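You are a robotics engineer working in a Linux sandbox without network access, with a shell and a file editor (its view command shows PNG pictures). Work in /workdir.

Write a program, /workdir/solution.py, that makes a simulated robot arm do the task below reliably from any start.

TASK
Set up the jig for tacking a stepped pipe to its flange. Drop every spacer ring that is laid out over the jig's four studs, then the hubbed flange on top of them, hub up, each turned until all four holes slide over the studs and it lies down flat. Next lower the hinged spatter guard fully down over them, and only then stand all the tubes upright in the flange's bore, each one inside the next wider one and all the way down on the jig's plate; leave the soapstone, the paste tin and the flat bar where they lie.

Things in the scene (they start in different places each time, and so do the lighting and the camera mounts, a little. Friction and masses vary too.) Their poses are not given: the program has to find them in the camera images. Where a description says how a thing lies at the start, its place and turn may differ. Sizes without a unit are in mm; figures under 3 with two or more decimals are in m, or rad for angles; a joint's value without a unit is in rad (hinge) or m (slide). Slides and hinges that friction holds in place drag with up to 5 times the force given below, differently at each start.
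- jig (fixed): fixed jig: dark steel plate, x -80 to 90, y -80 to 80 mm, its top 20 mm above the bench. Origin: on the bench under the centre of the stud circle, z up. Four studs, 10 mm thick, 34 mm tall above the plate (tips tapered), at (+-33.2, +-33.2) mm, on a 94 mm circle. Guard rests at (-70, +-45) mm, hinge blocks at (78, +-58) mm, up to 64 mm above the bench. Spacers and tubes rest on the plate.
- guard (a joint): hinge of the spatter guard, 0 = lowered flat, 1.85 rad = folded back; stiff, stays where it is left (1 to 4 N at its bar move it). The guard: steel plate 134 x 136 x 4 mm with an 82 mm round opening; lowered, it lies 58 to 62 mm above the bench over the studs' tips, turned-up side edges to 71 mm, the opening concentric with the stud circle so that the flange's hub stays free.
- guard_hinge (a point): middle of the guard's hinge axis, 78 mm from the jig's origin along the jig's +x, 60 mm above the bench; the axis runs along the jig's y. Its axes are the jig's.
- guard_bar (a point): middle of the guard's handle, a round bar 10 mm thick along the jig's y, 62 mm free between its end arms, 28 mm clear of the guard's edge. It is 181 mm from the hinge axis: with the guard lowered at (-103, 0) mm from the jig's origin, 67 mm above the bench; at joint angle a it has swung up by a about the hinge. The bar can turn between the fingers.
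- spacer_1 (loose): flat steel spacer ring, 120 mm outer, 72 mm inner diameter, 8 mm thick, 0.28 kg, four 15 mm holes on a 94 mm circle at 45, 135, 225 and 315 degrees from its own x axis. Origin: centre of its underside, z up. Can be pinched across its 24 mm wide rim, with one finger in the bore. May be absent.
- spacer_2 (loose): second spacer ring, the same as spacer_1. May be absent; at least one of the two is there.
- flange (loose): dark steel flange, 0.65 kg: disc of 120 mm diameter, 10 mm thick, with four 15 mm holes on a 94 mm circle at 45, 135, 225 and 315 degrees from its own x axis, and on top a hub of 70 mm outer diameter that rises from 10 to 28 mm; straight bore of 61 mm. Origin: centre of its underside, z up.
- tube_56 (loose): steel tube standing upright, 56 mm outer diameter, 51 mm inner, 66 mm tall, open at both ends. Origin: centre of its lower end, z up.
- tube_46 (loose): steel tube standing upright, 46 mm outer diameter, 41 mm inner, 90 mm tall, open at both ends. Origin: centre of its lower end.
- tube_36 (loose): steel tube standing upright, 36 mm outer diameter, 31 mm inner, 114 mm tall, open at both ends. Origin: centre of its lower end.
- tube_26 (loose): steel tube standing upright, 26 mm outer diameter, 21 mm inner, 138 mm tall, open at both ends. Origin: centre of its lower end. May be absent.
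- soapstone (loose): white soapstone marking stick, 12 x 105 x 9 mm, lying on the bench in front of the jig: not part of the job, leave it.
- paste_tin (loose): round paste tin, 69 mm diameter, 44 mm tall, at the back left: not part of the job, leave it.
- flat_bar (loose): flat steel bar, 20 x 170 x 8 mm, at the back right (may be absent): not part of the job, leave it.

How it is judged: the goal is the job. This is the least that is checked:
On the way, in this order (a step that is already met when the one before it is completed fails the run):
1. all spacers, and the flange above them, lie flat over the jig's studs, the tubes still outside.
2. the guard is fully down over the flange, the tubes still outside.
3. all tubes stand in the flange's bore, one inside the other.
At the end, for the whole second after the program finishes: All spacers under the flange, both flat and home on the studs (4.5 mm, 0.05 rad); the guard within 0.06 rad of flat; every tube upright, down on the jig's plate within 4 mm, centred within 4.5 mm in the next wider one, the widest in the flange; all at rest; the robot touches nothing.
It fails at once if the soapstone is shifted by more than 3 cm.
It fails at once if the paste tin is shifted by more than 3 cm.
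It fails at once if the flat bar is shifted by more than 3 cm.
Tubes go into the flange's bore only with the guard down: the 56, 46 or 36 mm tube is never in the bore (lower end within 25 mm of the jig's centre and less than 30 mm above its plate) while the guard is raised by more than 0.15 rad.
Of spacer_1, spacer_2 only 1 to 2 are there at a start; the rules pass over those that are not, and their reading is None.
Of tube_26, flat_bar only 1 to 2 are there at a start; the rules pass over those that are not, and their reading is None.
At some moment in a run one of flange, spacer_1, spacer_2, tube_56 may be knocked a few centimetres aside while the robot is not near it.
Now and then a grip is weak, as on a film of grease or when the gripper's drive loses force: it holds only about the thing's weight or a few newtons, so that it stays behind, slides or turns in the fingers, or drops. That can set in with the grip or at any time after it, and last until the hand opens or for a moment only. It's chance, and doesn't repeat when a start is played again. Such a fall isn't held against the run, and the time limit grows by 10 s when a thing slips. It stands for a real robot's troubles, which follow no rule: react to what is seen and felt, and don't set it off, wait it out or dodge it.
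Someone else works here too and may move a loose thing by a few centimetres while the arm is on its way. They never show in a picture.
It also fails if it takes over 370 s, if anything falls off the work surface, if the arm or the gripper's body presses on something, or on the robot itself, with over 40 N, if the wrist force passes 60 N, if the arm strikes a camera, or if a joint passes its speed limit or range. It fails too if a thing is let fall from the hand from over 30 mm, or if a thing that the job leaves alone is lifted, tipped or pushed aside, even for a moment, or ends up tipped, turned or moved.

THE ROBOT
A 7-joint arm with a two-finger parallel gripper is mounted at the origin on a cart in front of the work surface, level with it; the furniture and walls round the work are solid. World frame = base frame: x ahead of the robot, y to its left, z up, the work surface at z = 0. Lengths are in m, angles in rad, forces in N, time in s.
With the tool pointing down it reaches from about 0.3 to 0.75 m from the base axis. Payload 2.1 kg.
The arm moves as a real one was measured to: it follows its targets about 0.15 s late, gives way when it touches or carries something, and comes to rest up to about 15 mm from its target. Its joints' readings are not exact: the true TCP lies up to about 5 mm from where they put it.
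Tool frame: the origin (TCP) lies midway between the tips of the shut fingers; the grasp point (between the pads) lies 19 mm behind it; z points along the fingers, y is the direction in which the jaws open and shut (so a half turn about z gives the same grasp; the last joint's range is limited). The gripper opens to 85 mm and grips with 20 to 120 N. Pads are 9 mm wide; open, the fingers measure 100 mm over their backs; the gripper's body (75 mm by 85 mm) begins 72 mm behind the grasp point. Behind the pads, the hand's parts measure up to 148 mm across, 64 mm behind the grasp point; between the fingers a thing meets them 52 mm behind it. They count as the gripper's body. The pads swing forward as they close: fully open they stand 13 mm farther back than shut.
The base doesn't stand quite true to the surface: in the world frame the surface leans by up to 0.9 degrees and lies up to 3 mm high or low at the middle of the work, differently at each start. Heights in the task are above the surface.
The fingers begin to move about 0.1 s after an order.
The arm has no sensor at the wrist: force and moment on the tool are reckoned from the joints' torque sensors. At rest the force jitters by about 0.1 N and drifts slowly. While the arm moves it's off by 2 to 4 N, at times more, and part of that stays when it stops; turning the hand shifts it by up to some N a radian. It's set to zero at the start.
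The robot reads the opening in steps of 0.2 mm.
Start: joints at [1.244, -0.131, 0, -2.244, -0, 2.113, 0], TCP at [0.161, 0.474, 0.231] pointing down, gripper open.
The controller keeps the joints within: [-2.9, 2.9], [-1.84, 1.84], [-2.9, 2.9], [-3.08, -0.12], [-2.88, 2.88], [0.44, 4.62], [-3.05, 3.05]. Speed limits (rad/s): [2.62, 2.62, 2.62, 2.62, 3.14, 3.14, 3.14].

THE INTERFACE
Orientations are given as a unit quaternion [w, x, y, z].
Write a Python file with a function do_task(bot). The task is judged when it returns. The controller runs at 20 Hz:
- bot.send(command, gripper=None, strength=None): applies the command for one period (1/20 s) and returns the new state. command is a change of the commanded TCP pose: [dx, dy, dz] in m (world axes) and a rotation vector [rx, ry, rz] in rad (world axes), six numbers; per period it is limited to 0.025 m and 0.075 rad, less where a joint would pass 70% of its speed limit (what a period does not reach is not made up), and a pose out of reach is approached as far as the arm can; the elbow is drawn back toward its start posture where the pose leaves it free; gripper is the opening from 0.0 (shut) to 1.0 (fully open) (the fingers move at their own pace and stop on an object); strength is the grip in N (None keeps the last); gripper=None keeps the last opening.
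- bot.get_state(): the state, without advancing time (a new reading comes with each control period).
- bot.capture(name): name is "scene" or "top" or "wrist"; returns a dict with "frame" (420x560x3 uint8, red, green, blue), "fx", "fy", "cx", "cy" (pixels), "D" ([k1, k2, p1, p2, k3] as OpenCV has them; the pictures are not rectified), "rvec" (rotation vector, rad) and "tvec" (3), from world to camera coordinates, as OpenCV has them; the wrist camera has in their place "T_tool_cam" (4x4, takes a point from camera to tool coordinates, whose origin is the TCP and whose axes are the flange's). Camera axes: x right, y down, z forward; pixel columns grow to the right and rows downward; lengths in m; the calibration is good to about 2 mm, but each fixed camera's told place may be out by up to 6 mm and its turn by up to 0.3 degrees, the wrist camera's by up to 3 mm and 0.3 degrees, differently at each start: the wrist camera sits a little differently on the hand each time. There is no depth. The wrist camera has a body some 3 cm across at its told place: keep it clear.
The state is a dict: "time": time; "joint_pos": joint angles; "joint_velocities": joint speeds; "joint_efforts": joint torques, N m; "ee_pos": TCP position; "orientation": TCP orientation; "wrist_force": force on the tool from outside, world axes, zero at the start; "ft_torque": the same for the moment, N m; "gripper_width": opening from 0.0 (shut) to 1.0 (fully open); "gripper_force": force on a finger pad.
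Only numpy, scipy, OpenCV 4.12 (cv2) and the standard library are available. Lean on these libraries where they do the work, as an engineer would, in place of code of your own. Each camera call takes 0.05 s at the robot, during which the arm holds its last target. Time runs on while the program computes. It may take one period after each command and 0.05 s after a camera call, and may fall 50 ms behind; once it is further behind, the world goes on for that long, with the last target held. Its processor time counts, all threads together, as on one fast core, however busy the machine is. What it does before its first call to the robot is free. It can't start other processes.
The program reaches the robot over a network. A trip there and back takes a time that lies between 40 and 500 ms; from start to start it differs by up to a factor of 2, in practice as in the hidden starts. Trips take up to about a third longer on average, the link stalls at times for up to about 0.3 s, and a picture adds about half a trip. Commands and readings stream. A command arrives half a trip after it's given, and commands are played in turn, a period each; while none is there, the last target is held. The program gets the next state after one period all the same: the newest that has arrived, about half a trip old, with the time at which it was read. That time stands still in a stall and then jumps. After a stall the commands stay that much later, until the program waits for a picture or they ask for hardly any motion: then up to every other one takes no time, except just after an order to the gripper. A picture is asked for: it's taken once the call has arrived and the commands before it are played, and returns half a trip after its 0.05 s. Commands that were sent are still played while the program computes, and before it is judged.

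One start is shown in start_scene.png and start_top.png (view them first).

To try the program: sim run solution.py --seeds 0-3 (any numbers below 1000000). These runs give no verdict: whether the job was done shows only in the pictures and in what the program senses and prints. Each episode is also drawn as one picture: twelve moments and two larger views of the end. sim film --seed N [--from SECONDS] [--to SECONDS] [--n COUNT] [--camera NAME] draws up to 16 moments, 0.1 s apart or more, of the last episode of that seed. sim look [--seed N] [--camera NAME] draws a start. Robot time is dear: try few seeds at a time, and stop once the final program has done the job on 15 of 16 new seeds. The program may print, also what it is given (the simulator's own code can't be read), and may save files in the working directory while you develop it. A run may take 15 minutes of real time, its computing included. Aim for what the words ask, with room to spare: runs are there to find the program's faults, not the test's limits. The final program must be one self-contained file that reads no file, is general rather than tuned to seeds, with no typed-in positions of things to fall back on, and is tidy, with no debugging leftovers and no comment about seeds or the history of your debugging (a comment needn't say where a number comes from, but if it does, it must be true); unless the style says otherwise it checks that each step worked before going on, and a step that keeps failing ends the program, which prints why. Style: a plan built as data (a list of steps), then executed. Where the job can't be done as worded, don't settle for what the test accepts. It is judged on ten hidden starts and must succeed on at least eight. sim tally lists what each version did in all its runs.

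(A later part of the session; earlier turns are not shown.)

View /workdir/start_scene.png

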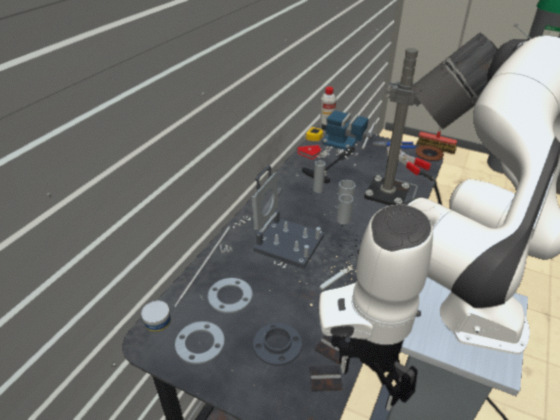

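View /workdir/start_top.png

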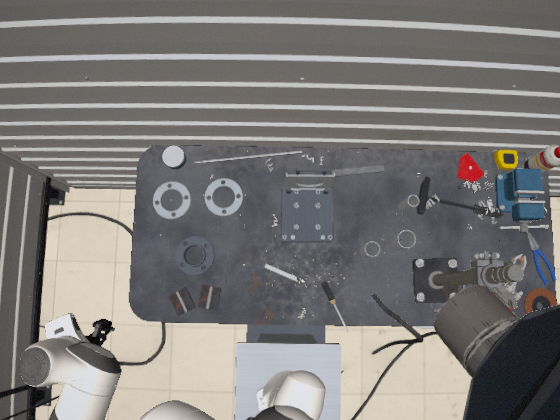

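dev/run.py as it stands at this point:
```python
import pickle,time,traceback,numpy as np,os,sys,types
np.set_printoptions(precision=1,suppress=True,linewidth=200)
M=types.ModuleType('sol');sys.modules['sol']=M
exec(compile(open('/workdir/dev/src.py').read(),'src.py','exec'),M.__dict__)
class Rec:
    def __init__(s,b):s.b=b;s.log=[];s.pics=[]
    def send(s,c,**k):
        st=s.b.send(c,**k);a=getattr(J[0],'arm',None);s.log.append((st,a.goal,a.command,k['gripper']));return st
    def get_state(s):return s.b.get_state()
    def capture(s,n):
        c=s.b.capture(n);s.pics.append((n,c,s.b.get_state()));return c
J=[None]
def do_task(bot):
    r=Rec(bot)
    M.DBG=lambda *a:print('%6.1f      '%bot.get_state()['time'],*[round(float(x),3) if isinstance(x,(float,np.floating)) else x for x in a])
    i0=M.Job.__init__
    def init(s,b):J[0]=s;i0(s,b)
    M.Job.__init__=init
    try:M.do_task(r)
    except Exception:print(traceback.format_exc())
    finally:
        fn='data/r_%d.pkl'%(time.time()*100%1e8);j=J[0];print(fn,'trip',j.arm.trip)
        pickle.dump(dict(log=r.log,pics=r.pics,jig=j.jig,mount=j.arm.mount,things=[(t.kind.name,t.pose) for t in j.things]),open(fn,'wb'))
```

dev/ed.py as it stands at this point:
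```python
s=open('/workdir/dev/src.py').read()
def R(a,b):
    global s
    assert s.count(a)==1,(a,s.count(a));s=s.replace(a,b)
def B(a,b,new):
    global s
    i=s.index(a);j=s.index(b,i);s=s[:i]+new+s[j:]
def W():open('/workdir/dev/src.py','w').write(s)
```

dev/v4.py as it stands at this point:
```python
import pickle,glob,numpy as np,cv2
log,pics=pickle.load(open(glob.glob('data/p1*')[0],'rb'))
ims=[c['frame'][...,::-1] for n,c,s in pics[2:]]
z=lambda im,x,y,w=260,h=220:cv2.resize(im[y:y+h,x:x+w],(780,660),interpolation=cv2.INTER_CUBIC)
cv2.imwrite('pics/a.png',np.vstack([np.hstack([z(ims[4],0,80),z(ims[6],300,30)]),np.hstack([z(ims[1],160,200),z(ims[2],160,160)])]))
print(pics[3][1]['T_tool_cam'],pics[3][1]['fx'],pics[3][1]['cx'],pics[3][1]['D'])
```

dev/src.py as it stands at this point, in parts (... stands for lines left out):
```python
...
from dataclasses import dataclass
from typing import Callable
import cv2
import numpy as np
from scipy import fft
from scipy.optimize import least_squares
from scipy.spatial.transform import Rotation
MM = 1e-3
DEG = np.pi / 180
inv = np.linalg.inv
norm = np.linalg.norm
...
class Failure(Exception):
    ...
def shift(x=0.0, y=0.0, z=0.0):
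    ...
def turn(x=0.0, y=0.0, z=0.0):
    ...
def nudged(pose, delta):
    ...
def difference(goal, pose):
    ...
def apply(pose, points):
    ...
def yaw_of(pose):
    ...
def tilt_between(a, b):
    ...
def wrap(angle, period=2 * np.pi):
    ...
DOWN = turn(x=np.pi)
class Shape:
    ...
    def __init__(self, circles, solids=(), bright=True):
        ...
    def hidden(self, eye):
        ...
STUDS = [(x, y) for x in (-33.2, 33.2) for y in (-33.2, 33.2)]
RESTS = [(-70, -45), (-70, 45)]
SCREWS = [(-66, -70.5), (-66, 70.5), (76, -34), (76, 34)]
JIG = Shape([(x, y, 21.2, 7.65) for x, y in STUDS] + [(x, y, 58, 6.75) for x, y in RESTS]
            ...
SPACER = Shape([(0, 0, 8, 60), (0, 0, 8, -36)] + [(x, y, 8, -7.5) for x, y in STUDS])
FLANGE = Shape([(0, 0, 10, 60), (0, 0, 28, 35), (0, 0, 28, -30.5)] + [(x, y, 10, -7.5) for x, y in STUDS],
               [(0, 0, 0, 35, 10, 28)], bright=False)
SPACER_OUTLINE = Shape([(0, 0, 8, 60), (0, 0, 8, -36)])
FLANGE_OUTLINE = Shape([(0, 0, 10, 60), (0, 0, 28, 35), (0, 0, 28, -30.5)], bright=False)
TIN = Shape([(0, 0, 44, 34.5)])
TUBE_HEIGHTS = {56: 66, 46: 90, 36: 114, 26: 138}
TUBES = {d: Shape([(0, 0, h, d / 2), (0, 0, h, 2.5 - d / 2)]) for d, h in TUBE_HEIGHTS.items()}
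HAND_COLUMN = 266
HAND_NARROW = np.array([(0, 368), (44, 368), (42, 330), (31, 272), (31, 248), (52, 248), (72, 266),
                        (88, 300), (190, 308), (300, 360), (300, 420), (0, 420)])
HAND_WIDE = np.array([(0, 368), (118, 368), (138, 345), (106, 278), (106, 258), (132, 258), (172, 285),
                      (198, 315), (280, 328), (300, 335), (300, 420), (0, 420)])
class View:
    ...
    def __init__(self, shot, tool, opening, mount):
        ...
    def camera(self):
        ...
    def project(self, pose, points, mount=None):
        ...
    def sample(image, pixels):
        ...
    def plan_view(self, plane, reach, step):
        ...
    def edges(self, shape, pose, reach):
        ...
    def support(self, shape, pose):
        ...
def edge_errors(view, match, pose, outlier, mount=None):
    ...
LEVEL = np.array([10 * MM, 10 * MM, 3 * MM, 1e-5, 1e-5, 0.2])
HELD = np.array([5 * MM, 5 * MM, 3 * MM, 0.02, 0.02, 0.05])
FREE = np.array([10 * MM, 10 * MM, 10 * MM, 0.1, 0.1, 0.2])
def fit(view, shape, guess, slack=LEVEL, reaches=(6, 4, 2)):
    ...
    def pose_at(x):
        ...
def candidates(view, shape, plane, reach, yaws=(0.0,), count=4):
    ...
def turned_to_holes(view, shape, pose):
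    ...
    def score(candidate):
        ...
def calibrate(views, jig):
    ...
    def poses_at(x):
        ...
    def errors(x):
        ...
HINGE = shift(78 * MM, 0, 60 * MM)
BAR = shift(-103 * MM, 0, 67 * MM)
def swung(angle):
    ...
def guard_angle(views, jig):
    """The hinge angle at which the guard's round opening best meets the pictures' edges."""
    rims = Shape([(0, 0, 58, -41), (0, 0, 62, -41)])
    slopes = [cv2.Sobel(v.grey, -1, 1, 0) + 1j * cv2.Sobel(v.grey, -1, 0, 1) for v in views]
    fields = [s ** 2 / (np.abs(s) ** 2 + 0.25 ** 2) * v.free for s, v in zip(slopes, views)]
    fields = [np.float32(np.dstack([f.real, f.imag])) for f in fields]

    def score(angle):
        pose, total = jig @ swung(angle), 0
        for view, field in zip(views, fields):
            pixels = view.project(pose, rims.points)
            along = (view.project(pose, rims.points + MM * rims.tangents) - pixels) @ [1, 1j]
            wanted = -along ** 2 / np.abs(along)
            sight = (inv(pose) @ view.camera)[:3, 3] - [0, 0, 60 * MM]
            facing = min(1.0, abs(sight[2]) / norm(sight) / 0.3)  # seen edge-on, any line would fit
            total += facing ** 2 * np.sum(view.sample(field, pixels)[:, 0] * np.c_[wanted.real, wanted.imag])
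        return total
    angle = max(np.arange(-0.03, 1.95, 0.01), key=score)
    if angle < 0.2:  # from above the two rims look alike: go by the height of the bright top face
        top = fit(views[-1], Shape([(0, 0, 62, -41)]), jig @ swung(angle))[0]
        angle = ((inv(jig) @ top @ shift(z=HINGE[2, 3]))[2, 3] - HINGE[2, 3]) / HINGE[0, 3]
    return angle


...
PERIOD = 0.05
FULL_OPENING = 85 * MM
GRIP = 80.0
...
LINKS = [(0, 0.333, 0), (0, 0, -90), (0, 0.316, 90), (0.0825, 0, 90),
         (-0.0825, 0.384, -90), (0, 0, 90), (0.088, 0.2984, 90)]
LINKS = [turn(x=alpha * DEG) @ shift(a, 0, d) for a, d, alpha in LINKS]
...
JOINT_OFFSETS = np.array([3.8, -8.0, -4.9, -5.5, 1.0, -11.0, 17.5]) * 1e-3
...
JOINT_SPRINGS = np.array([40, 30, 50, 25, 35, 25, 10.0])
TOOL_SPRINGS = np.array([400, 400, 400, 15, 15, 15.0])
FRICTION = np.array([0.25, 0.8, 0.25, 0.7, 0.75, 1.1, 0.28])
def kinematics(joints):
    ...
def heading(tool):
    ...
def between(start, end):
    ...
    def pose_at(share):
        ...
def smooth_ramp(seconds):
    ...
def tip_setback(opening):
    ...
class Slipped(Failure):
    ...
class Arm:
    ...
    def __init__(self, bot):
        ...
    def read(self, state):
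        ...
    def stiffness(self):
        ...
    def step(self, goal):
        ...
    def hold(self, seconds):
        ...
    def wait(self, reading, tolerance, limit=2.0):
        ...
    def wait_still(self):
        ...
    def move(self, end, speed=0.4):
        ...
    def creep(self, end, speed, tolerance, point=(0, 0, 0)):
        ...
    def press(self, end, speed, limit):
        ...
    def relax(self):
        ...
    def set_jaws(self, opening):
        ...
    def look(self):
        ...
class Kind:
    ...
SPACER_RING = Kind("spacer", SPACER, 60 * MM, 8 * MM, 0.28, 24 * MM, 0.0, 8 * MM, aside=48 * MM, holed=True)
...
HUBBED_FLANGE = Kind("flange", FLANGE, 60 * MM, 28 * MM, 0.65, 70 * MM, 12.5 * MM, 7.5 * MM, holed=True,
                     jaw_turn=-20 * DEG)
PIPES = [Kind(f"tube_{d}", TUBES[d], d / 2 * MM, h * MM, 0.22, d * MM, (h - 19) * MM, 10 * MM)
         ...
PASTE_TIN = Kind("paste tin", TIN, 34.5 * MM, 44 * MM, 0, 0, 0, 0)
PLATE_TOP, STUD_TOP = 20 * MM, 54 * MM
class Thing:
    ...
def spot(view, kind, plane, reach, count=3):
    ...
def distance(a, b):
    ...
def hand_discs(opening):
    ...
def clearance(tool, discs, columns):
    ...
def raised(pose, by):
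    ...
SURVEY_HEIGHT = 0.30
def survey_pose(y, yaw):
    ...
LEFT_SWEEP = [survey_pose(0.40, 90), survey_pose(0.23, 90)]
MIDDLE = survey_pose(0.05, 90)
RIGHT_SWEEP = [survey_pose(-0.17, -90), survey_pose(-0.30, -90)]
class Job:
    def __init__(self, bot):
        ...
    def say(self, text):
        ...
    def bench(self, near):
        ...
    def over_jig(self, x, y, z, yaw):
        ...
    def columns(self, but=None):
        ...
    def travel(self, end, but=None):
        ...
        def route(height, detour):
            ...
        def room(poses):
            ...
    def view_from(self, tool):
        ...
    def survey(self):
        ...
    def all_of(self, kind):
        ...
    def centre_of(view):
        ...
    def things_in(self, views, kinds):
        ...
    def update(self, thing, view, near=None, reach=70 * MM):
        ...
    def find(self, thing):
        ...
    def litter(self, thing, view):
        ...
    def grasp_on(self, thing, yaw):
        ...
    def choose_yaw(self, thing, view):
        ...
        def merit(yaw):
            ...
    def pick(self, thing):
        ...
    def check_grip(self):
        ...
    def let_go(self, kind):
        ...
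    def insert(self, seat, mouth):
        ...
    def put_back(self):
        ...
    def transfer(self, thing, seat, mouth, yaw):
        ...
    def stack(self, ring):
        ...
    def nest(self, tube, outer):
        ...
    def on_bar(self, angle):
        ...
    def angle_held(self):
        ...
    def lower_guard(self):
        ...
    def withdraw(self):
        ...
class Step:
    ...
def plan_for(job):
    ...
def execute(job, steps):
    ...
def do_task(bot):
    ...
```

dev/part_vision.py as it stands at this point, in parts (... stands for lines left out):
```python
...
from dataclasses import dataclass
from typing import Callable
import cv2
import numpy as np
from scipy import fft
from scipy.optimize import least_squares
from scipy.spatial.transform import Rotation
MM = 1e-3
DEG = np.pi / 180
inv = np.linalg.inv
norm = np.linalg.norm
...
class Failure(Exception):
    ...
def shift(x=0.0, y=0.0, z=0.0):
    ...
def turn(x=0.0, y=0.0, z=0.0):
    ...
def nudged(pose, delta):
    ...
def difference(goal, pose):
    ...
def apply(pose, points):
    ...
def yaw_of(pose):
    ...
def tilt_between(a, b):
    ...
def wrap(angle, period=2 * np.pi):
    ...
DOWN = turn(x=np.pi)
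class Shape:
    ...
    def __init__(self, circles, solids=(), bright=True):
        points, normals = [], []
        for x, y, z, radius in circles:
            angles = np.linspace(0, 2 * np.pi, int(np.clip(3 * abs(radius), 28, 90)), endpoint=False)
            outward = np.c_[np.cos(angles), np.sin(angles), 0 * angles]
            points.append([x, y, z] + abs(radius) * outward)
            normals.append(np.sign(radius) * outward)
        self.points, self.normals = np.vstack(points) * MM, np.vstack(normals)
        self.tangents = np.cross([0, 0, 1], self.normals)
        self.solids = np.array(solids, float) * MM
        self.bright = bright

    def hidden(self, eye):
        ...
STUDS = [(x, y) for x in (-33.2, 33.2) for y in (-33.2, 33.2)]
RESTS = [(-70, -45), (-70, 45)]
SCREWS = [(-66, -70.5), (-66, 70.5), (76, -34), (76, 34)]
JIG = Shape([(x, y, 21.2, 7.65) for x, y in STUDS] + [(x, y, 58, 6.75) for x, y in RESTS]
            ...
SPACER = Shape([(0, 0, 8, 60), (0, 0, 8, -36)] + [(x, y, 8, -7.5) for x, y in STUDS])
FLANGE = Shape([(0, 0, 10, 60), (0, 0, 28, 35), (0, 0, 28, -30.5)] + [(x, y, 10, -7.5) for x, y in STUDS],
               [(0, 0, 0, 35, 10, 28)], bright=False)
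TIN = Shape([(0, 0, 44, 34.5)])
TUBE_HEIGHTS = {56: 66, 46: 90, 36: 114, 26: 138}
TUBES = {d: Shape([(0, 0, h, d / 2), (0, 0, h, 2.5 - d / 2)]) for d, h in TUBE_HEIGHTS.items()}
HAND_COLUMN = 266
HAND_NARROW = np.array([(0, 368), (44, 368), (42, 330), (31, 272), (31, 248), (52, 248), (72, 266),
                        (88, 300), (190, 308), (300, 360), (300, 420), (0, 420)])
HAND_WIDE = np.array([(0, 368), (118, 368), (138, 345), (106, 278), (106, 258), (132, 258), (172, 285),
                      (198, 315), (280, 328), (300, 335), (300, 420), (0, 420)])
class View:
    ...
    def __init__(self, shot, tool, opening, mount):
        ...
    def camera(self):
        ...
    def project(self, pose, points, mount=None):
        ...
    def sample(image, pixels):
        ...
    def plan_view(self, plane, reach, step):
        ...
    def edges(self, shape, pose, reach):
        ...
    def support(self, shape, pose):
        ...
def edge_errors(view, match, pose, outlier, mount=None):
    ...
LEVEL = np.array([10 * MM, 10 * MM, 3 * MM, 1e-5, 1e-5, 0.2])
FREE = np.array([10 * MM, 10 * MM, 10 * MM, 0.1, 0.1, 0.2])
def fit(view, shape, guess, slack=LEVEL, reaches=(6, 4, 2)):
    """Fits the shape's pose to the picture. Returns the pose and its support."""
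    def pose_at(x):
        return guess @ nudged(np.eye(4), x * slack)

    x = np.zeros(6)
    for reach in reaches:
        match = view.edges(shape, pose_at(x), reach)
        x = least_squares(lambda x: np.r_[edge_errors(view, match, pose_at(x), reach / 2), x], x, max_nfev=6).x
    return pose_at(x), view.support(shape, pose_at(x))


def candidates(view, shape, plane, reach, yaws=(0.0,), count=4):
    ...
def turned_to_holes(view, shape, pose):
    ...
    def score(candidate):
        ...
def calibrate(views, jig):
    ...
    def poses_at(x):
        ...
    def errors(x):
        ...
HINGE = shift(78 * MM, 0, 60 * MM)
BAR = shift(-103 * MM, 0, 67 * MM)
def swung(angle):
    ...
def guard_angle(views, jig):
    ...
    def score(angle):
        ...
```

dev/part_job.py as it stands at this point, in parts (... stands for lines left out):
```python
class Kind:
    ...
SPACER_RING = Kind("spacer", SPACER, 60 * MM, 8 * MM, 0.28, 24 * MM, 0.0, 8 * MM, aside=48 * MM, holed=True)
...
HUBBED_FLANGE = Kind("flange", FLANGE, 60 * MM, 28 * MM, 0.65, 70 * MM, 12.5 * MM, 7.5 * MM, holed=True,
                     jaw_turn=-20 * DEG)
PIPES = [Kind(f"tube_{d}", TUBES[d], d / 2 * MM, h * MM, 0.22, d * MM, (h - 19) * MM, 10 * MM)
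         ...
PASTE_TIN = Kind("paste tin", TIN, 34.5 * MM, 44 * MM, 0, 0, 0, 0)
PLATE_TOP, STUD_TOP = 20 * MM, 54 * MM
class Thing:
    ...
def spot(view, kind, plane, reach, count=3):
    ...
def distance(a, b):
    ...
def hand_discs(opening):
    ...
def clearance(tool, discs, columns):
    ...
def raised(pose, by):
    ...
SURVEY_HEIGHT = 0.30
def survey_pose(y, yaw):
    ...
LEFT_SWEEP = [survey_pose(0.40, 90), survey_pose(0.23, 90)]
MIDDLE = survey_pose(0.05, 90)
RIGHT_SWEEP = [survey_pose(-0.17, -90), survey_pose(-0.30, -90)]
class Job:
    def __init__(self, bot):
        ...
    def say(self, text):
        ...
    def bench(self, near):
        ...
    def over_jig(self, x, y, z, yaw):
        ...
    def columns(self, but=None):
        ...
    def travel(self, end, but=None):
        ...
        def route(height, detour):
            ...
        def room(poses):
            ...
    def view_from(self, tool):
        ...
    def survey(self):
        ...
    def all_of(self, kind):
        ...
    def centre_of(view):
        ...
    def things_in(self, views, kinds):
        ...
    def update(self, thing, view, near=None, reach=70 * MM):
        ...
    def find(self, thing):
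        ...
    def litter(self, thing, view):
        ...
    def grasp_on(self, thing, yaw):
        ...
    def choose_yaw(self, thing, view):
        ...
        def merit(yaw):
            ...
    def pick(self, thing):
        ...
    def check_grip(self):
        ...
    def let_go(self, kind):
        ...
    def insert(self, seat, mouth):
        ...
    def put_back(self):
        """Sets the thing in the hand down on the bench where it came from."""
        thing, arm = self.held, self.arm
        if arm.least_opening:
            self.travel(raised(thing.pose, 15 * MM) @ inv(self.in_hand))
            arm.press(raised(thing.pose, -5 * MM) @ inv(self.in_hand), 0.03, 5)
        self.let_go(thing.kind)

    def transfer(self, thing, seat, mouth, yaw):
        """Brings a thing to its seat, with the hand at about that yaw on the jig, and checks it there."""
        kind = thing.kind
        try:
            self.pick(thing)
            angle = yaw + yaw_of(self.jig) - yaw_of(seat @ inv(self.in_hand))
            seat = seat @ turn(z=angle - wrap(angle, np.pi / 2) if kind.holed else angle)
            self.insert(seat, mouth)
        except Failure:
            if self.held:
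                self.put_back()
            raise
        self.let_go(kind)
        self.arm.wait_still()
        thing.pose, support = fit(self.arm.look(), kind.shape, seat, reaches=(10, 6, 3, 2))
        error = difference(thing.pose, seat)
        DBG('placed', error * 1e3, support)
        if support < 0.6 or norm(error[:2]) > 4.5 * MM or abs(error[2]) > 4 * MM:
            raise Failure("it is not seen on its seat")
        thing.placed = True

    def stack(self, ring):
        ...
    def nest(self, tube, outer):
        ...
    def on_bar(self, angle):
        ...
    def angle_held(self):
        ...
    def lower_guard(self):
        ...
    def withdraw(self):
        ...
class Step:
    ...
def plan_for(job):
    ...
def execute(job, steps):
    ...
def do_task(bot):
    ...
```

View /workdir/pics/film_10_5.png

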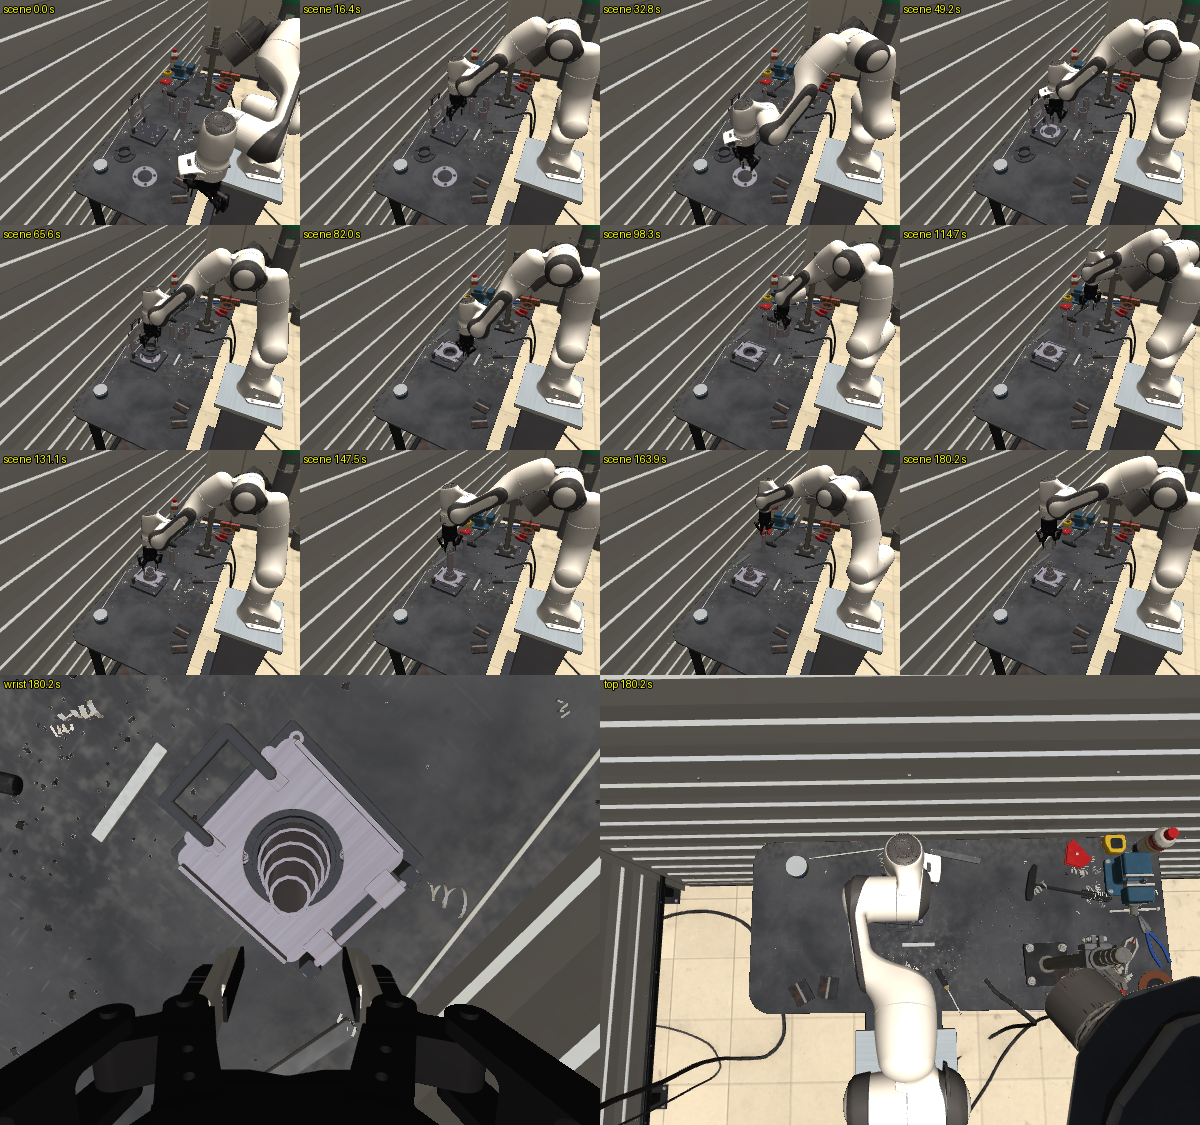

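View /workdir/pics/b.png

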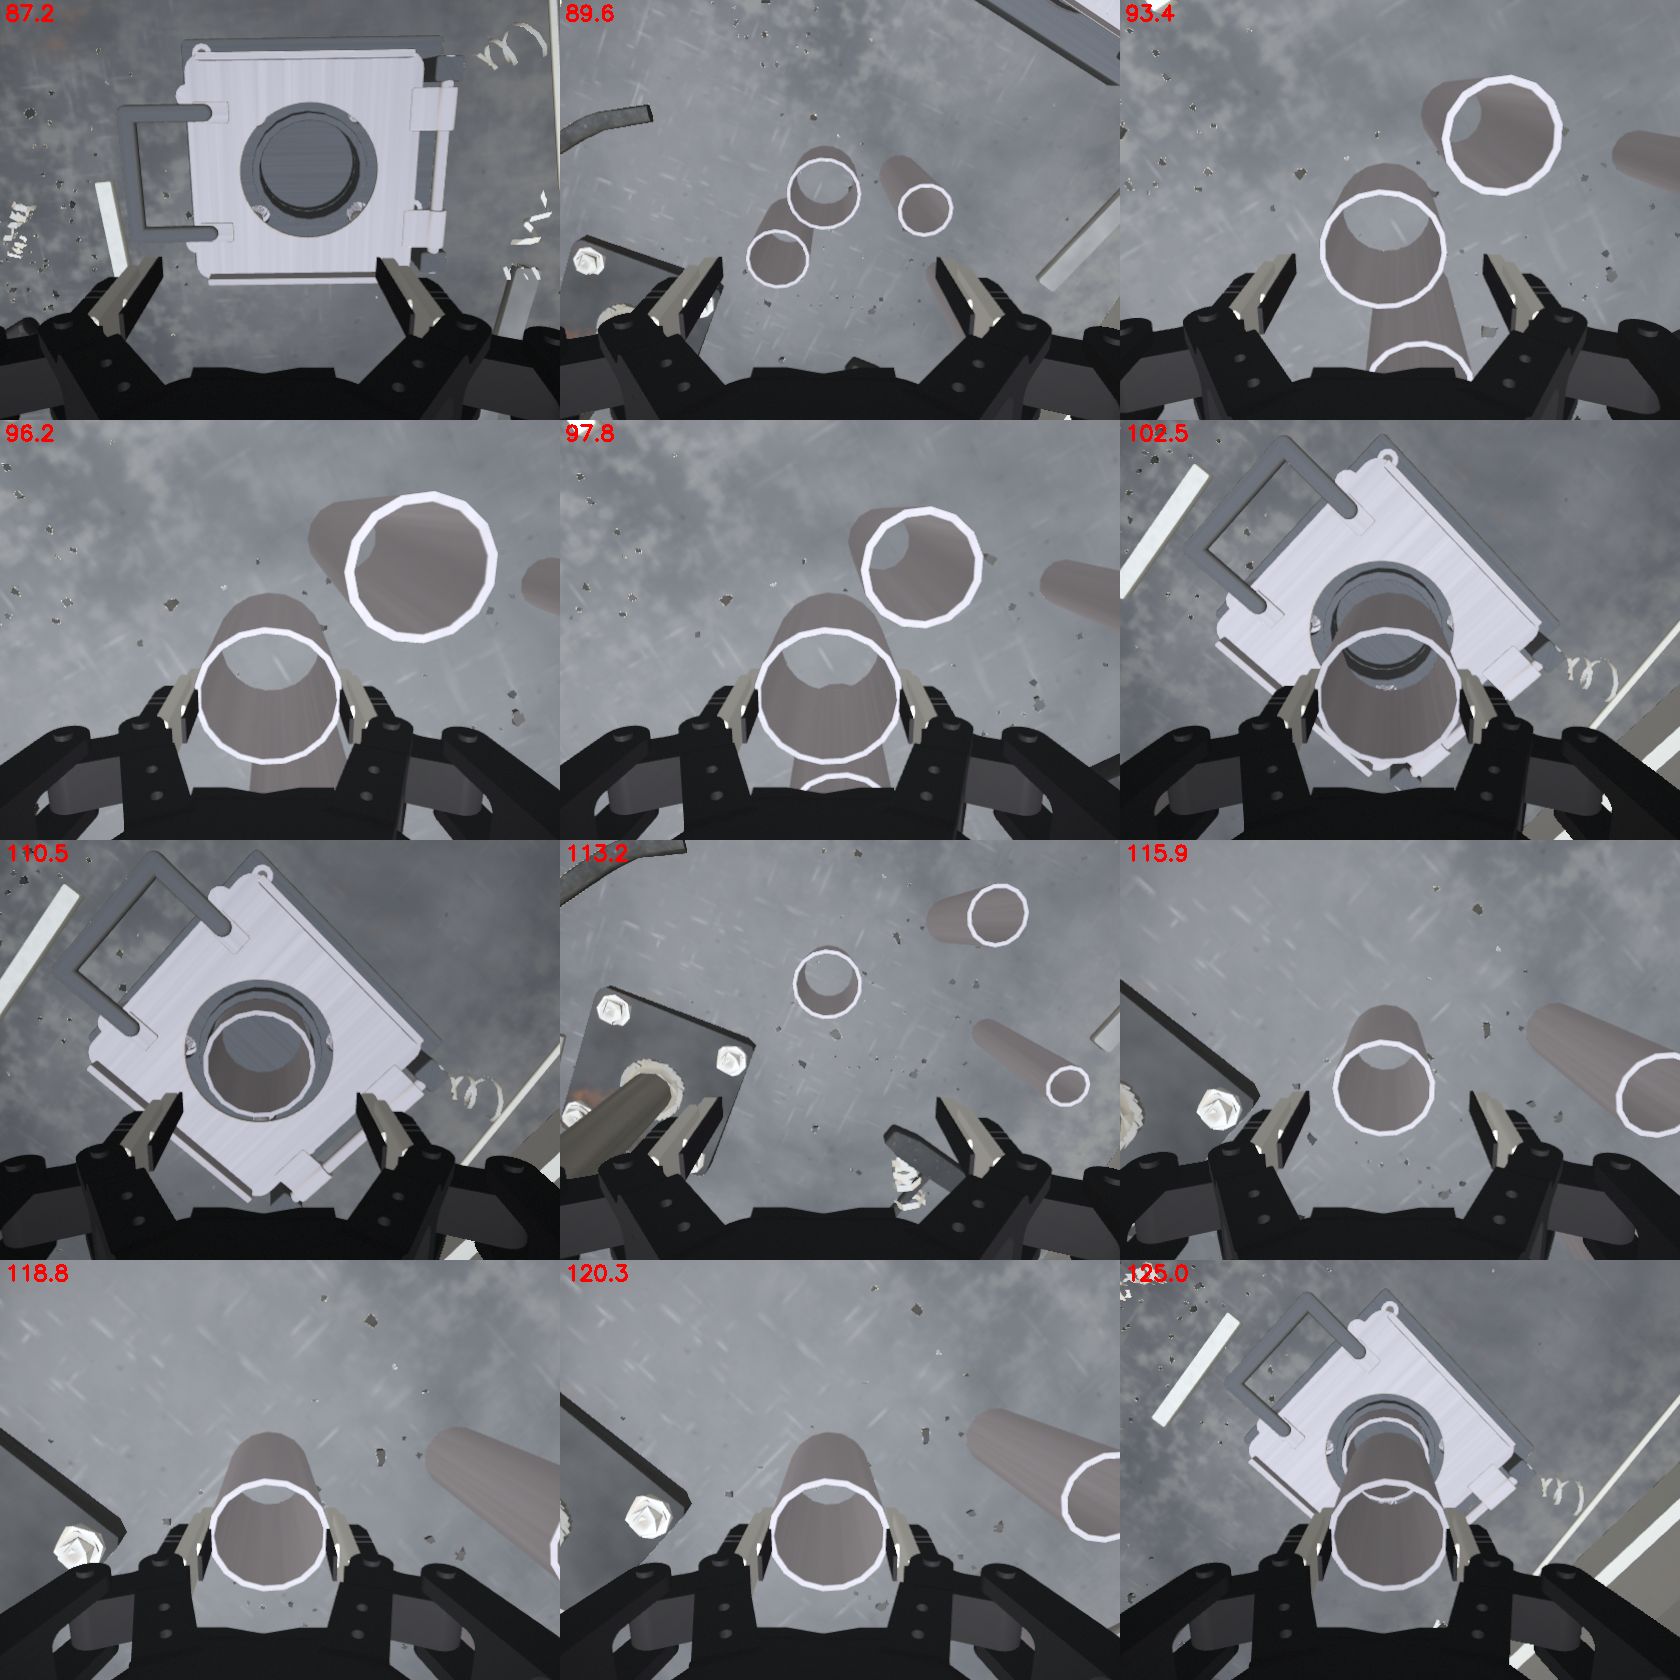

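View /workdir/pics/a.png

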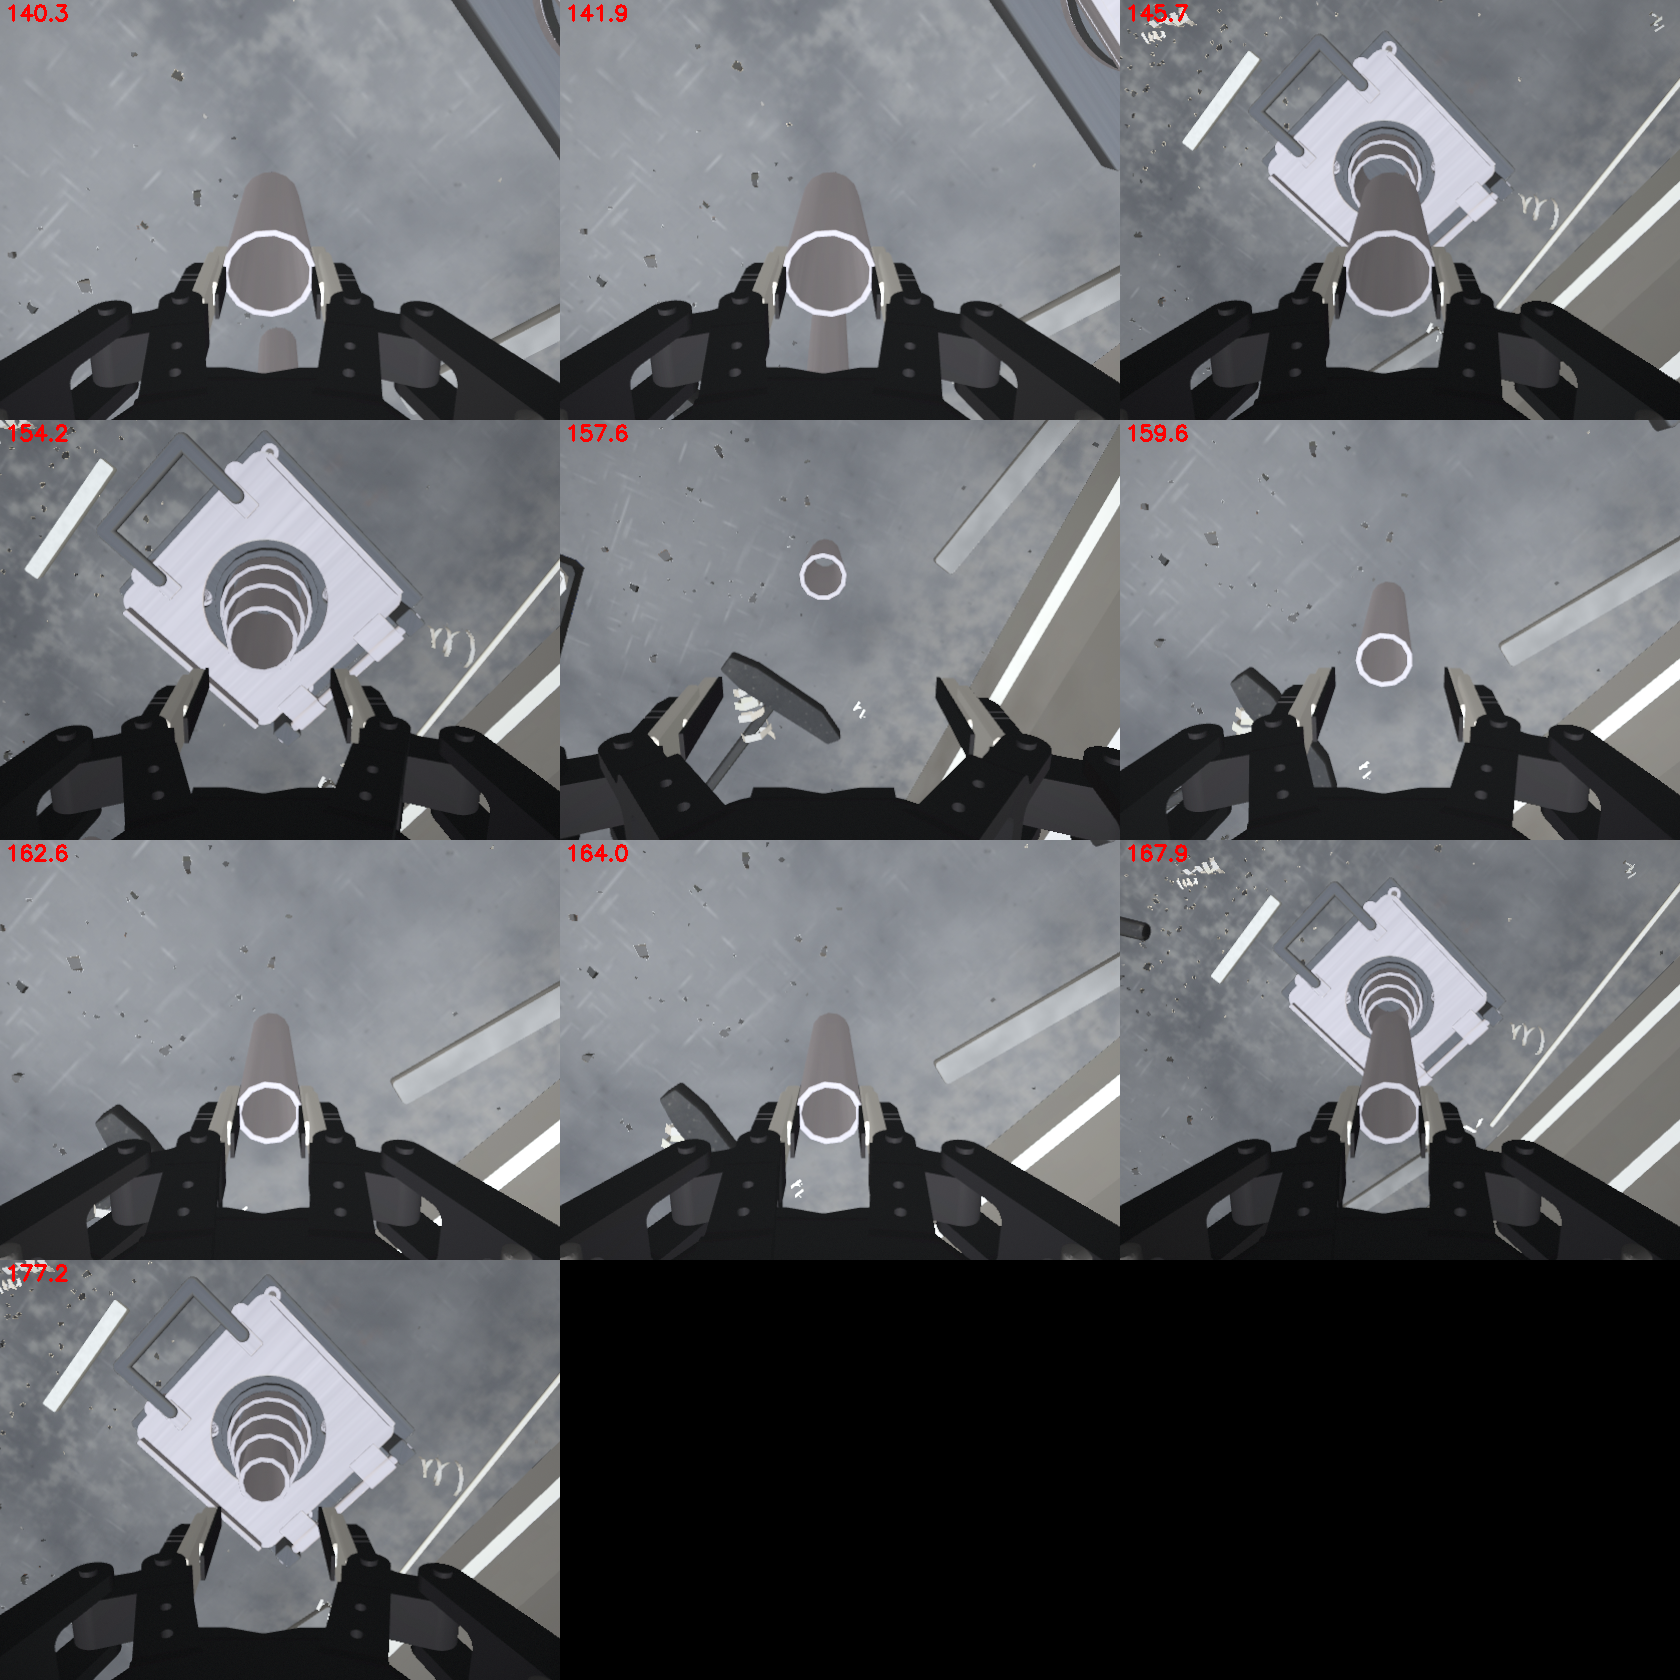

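```bash
cd /workdir; cat > dev/lib.py <<'E'
import pickle,sys,glob,time,numpy as np,cv2
exec(open('/workdir/dev/src.py').read())
DBG=lambda *a:print(*a)
np.set_printoptions(precision=1,suppress=True,linewidth=200)
def load(f):
    d=pickle.load(open(f,'rb'))
    d['V']={round(s['time'],1):View(c,kinematics(s['joint_pos']+JOINT_OFFSETS)[0],s['gripper_width'],d['mount']) for n,c,s in d['pics'][3:] if n=='wrist'}
    return d
def near(d,t):return d['V'][min(d['V'],key=lambda k:abs(k-t))]
def pic(v,k=1):return cv2.cvtColor(np.uint8(np.clip(cv2.resize(v.grey,None,fx=k,fy=k)*120,0,255)),cv2.COLOR_GRAY2BGR)
def draw(im,v,P,p,c=(0,0,255),k=1):
    for u in v.project(p,P): cv2.circle(im,tuple(int(round(a)) for a in (u+.5)*k-.5),1,c,-1)
E
cat > dev/t7.py <<'E'
exec(open('dev/lib.py').read())
for f,ts in [('data/r_21803009.pkl',[87.2,110.5,132.9,154.2,177.2]),('data/r_21803890.pkl',[106.9,115.6,144.5,164.9,187.6]),('data/r_21769961.pkl',[87.6])]:
    d=load(f)
    for t in ts:
        v=near(d,t);print(t,round(v.camera[2,3],3),[(inv(d['jig'])@fit(v,Shape([(0,0,62,-r)]),d['jig'],np.array([.01,.01,.02,1e-5,1e-5,1e-5]))[0])[:3,3]*1e3 for r in (41,41.5)])
d=load('data/r_21803009.pkl');v=near(d,87.2);im=pic(v,4);draw(im,v,Shape([(0,0,62,-41)]).points,d['jig'],k=4);cv2.imwrite('pics/a.png',im[300:1100,800:1700])
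E
python3 dev/t7.py
```

View /workdir/pics/a.png

```text
87.2 0.314 [array([ 0.1, -0.6, -0.9]), array([ 0.3, -1.2, -3.9])]
110.5 0.29 [array([ 0.3, -0.8, -0.6]), array([ 0.8, -1.4, -3.4])]
132.9 0.312 [array([ 0.2, -0.7, -0.4]), array([ 0.8, -1.3, -3.5])]
154.2 0.338 [array([ 0.2, -0.7, -0.7]), array([ 0.7, -1.3, -4.1])]
177.2 0.363 [array([ 0.2, -0.6, -0.8]), array([ 0.7, -1.1, -4.5])]
106.9 0.316 [array([ 0.4, -0.6, -0.5]), array([ 0.6, -1.3, -3.6])]
115.6 0.322 [array([ 0.3, -0.5, -0.8]), array([ 0.6, -1.1, -3.9])]
144.5 0.295 [array([ 0.4, -0.9, -0. ]), array([ 1. , -1.5, -2.8])]
164.9 0.32 [array([ 0.4, -0.9, -0.3]), array([ 0.9, -1.5, -3.3])]
187.6 0.345 [array([ 0.5, -0.7, -0.5]), array([ 1. , -1.3, -3.9])]
87.6 0.344 [array([ 0.1, -0.2, -0.8]), array([ 0.3, -0.6, -4.3])]
```

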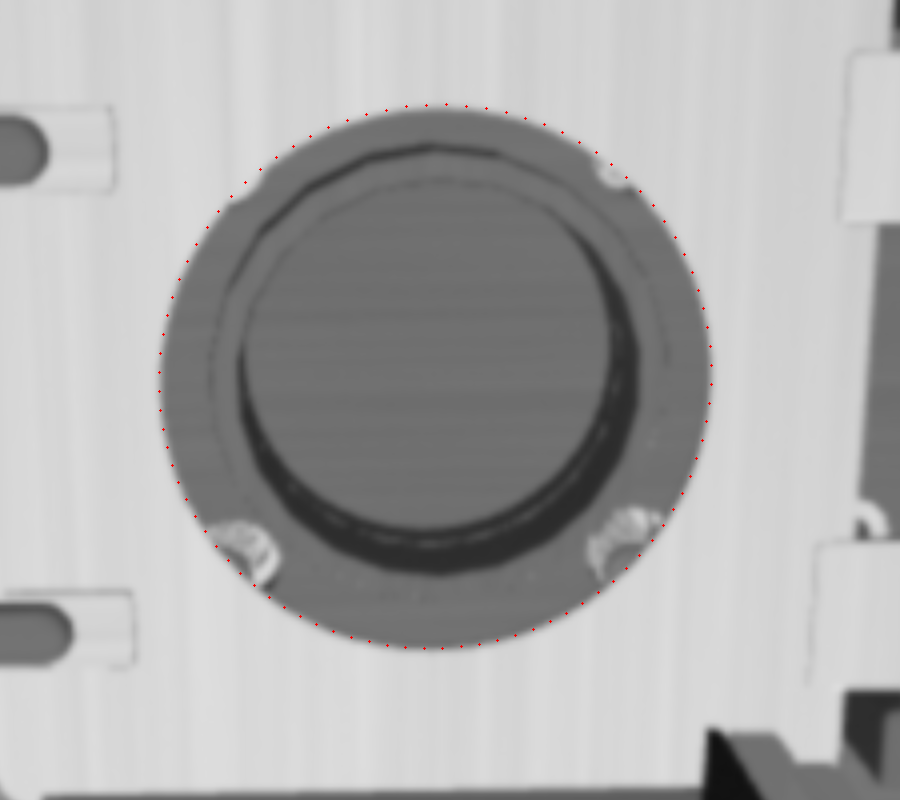

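```bash
cd /workdir; python3 - <<'E'
exec(open('dev/ed.py').read())
B("        top = fit(views[-1]","    return angle",'''        top = fit(views[-1], Shape([(0, 0, 62, -41)]), jig, LEVEL * [1, 1, 7, 1, 1, 1], (10, 4, 2))[0]
        angle = (inv(jig) @ top)[2, 3] / HINGE[0, 3]
''')
R("        self.bright = bright\n","        self.bright = bright\n        self.round = all(x == y == 0 for x, y, _, _ in circles)\n")
R('''    def pose_at(x):
        return guess''','''    slack = slack * [1, 1, 1, 1, 1, not shape.round]

    def pose_at(x):
        return guess''')
R("if support < 0.6 or norm(error[:2])","if support < 0.5 or norm(error[:2])")
R('''        thing, arm = self.held, self.arm
        if arm.least_opening:''','''        thing, arm = self.held, self.arm
        arm.wait_still()
        DBG('put back', arm.opening * 1e3, arm.state['gripper_force'], arm.force)
        arm.look()
        if not arm.least_opening:
            self.held, arm.weight = None, 0.0
            arm.move(raised(arm.goal, 40 * MM))
            return
        if arm.least_opening:''')
W()
E
time sim run dev/run.py --seeds 7-10 > out1.txt; grep -v -E "creep end|  grip|closed|  seat" out1.txt
```

```text
seed 7: ran (198.76 s, 2.78 s of it while the program computed)
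  peaks (forces smoothed over 0.04 s; joint_speed as a share of its limit): {'wrist_N': 27.88, 'joint_speed': 0.43}; upsets: ['spacer_1 knocked at 54.2 s']
  printed:
      24.1 s  found spacer, spacer, flange, paste tin, tube_56, tube_46, tube_36, tube_26; guard at 1.68 rad
      24.1 s  survey: done
      53.0       placed [-2.9 -0.1 -0.3 -0.1 -0.1 10.9] 0.847
      53.0 s  spacer onto the studs: done
      72.8       placed [ 1.8 -0.1 -0.4  0.1  0.1 -9.5] 0.793
      72.8 s  spacer onto the studs: done
      94.1       placed [ 1.5 -2.1 -0.5 -0.  -0.1  4. ] 0.99
      94.1 s  flange onto the studs: done
     100.1       bar 0.006 1.69
     105.2       swept -0.12 -0.029 10.666 [-9.9  4.8 22.9]
     109.9       guard -0.009
     109.8 s  guard down: done
     131.1       placed [ 2.3 -0.9 -1.5  0.  -0.  -0. ] 0.894
     131.1 s  tube_56 into flange: done
     152.3       placed [ 1.3 -1.4 -1.8 -0.  -0.  -0. ] 0.769
     152.3 s  tube_46 into tube_56: done
     172.6       placed [ 1.6 -1.9 -2.5  0.   0.   0. ] 0.71
     172.6 s  tube_36 into tube_46: done
     196.0       placed [ 0.7 -2.1 -3.1  0.   0.   0. ] 0.671
     196.0 s  tube_26 into tube_36: done
     197.2 s  withdraw: done
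    data/r_21847262.pkl trip 0.18613333333333337
seed 8: ran (260.28 s, 3.23 s of it while the program computed)
  peaks (forces smoothed over 0.04 s; joint_speed as a share of its limit): {'wrist_N': 34.62, 'joint_speed': 0.42}; upsets: ['tube_56 knocked at 15.6 s', 'spacer_1 was moved 16 mm at 31.2 s']
  printed:
      26.9 s  found spacer, spacer, flange, paste tin, tube_56, tube_46, tube_36, tube_26; guard at 1.82 rad
      26.9 s  survey: done
      43.1       put back 21.669 32.076 [ 2.9  0.8 -3.7]
      44.0 s  spacer onto the studs: it fell out of the fingers
      68.9       placed [ 0.9  0.8  0.  -0.   0.  -3.9] 0.896
      68.9 s  spacer onto the studs: done
      93.2       placed [ 2.  -0.1 -0.1 -0.   0.  -1.8] 0.918
      93.2 s  spacer onto the studs: done
     114.8       placed [ 1.9 -1.  -0.4 -0.   0.  -7. ] 0.973
     114.8 s  flange onto the studs: done
     124.1       bar 0.005 1.822
     129.6       swept -0.147 0.032 11.238 [-16.8  -1.1  35.1]
     134.4       guard 0.019
     134.3 s  guard down: done
     158.3       placed [ 1.3 -0.5 -1.6  0.   0.  -0. ] 0.994
     158.3 s  tube_56 into flange: done
     174.7       put back 40.695 88.832 [ 0.5  7.  -2.4]
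     181.4 s  tube_46 into tube_56: it slid in the fingers
     204.2       placed [ 1.7 -2.4 -1.6 -0.  -0.   0. ] 0.777
     204.2 s  tube_46 into tube_56: done
     229.1       placed [ 0.9 -2.  -2.   0.   0.  -0. ] 0.72
     229.1 s  tube_36 into tube_46: done
     257.3       placed [-0.2 -2.3 -3.1  0.   0.  -0. ] 0.729
     257.3 s  tube_26 into tube_36: done
     258.7 s  withdraw: done
    data/r_21859412.pkl trip 0.26666666666666666
seed 9: ran (212.05 s, 2.88 s of it while the program computed)
  peaks (forces smoothed over 0.04 s; joint_speed as a share of its limit): {'wrist_N': 29.28, 'joint_speed': 0.41}; upsets: ['spacer_1 was moved 22 mm at 33.3 s', 'tube_56 knocked at 39.2 s']
  printed:
      23.8 s  found spacer, spacer, flange, paste tin, tube_56, tube_46, tube_36, tube_26; guard at 1.76 rad
      23.8 s  survey: done
      50.7       placed [-0.6 -0.2 -0.1 -0.  -0.  -5.9] 0.78
      50.7 s  spacer onto the studs: done
      70.7       placed [ 2.  -0.2 -0.2 -0.  -0.  -2. ] 0.87
      70.7 s  spacer onto the studs: done
      95.6       placed [ 2.1 -0.7 -0.1  0.1  0.  11.5] 0.885
      95.6 s  flange onto the studs: done
     101.5       bar 0.005 1.771
     106.7       swept -0.114 -0.001 8.636 [-9.9  1.  24.3]
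     110.8       guard -0.006
     110.8 s  guard down: done
     134.5       placed [-0.7  0.9 -1.3 -0.  -0.   0. ] 1.0
     134.5 s  tube_56 into flange: done
     155.9       placed [ 2.6 -1.1 -1.8 -0.  -0.   0. ] 0.785
     155.9 s  tube_46 into tube_56: done
     174.9 s  it caught on the way in
     187.9       placed [-1.6  0.8 -2.4  0.   0.  -0. ] 0.79
     187.9 s  tube_36 into tube_46: done
     209.3       placed [ 0.8 -2.3 -3.   0.   0.  -0. ] 0.714
     209.3 s  tube_26 into tube_36: done
     210.6 s  withdraw: done
    data/r_21849163.pkl trip 0.15556666666666666
seed 10: ran (211.7 s, 3.27 s of it while the program computed)
  peaks (forces smoothed over 0.04 s; joint_speed as a share of its limit): {'wrist_N': 30.46, 'joint_speed': 0.41}; upsets: ['spacer_1 knocked at 16.2 s']
  printed:
      21.3 s  survey: the pictures of the jig do not agree
      48.8 s  found spacer, spacer, flange, paste tin, tube_56, tube_46, tube_36; guard at 1.73 rad
      48.8 s  survey: done
      76.5       placed [-0.9 -0.8 -0.4  0.1 -0.1 15. ] 0.744
      76.5 s  spacer onto the studs: done
     101.1       placed [ 0.5 -0.7 -0.1 -0.   0.  -4.3] 0.765
     101.1 s  spacer onto the studs: done
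     125.3       placed [-1.8 -0.4 -0.6  0.1 -0.1 10.2] 0.999
     125.3 s  flange onto the studs: done
     131.6       bar 0.006 1.741
     137.0       swept -0.135 -0.018 9.473 [-9.3  4.2 24.8]
     141.4       guard 0.017
     141.3 s  guard down: done
     161.9       placed [ 0.1 -0.8 -1.5 -0.  -0.  -0. ] 1.0
     161.9 s  tube_56 into flange: done
     183.8       placed [ 0.5 -1.2 -2.1 -0.  -0.   0. ] 0.823
     183.8 s  tube_46 into tube_56: done
     208.7       placed [ 1.  -1.1 -2.5 -0.   0.   0. ] 0.74
     208.7 s  tube_36 into tube_46: done
     210.1 s  withdraw: done
    data/r_21845525.pkl trip 0.25833333333333336
seed 7 drawn, picture: /workdir/pics/film_14_7.png
seed 8 drawn, picture: /workdir/pics/film_14_8.png
seed 9 drawn, picture: /workdir/pics/film_14_9.png
seed 10 drawn, picture: /workdir/pics/film_14_10.png
4 run

real	8m7.300s
user	0m0.038s
sys	0m0.017s
```

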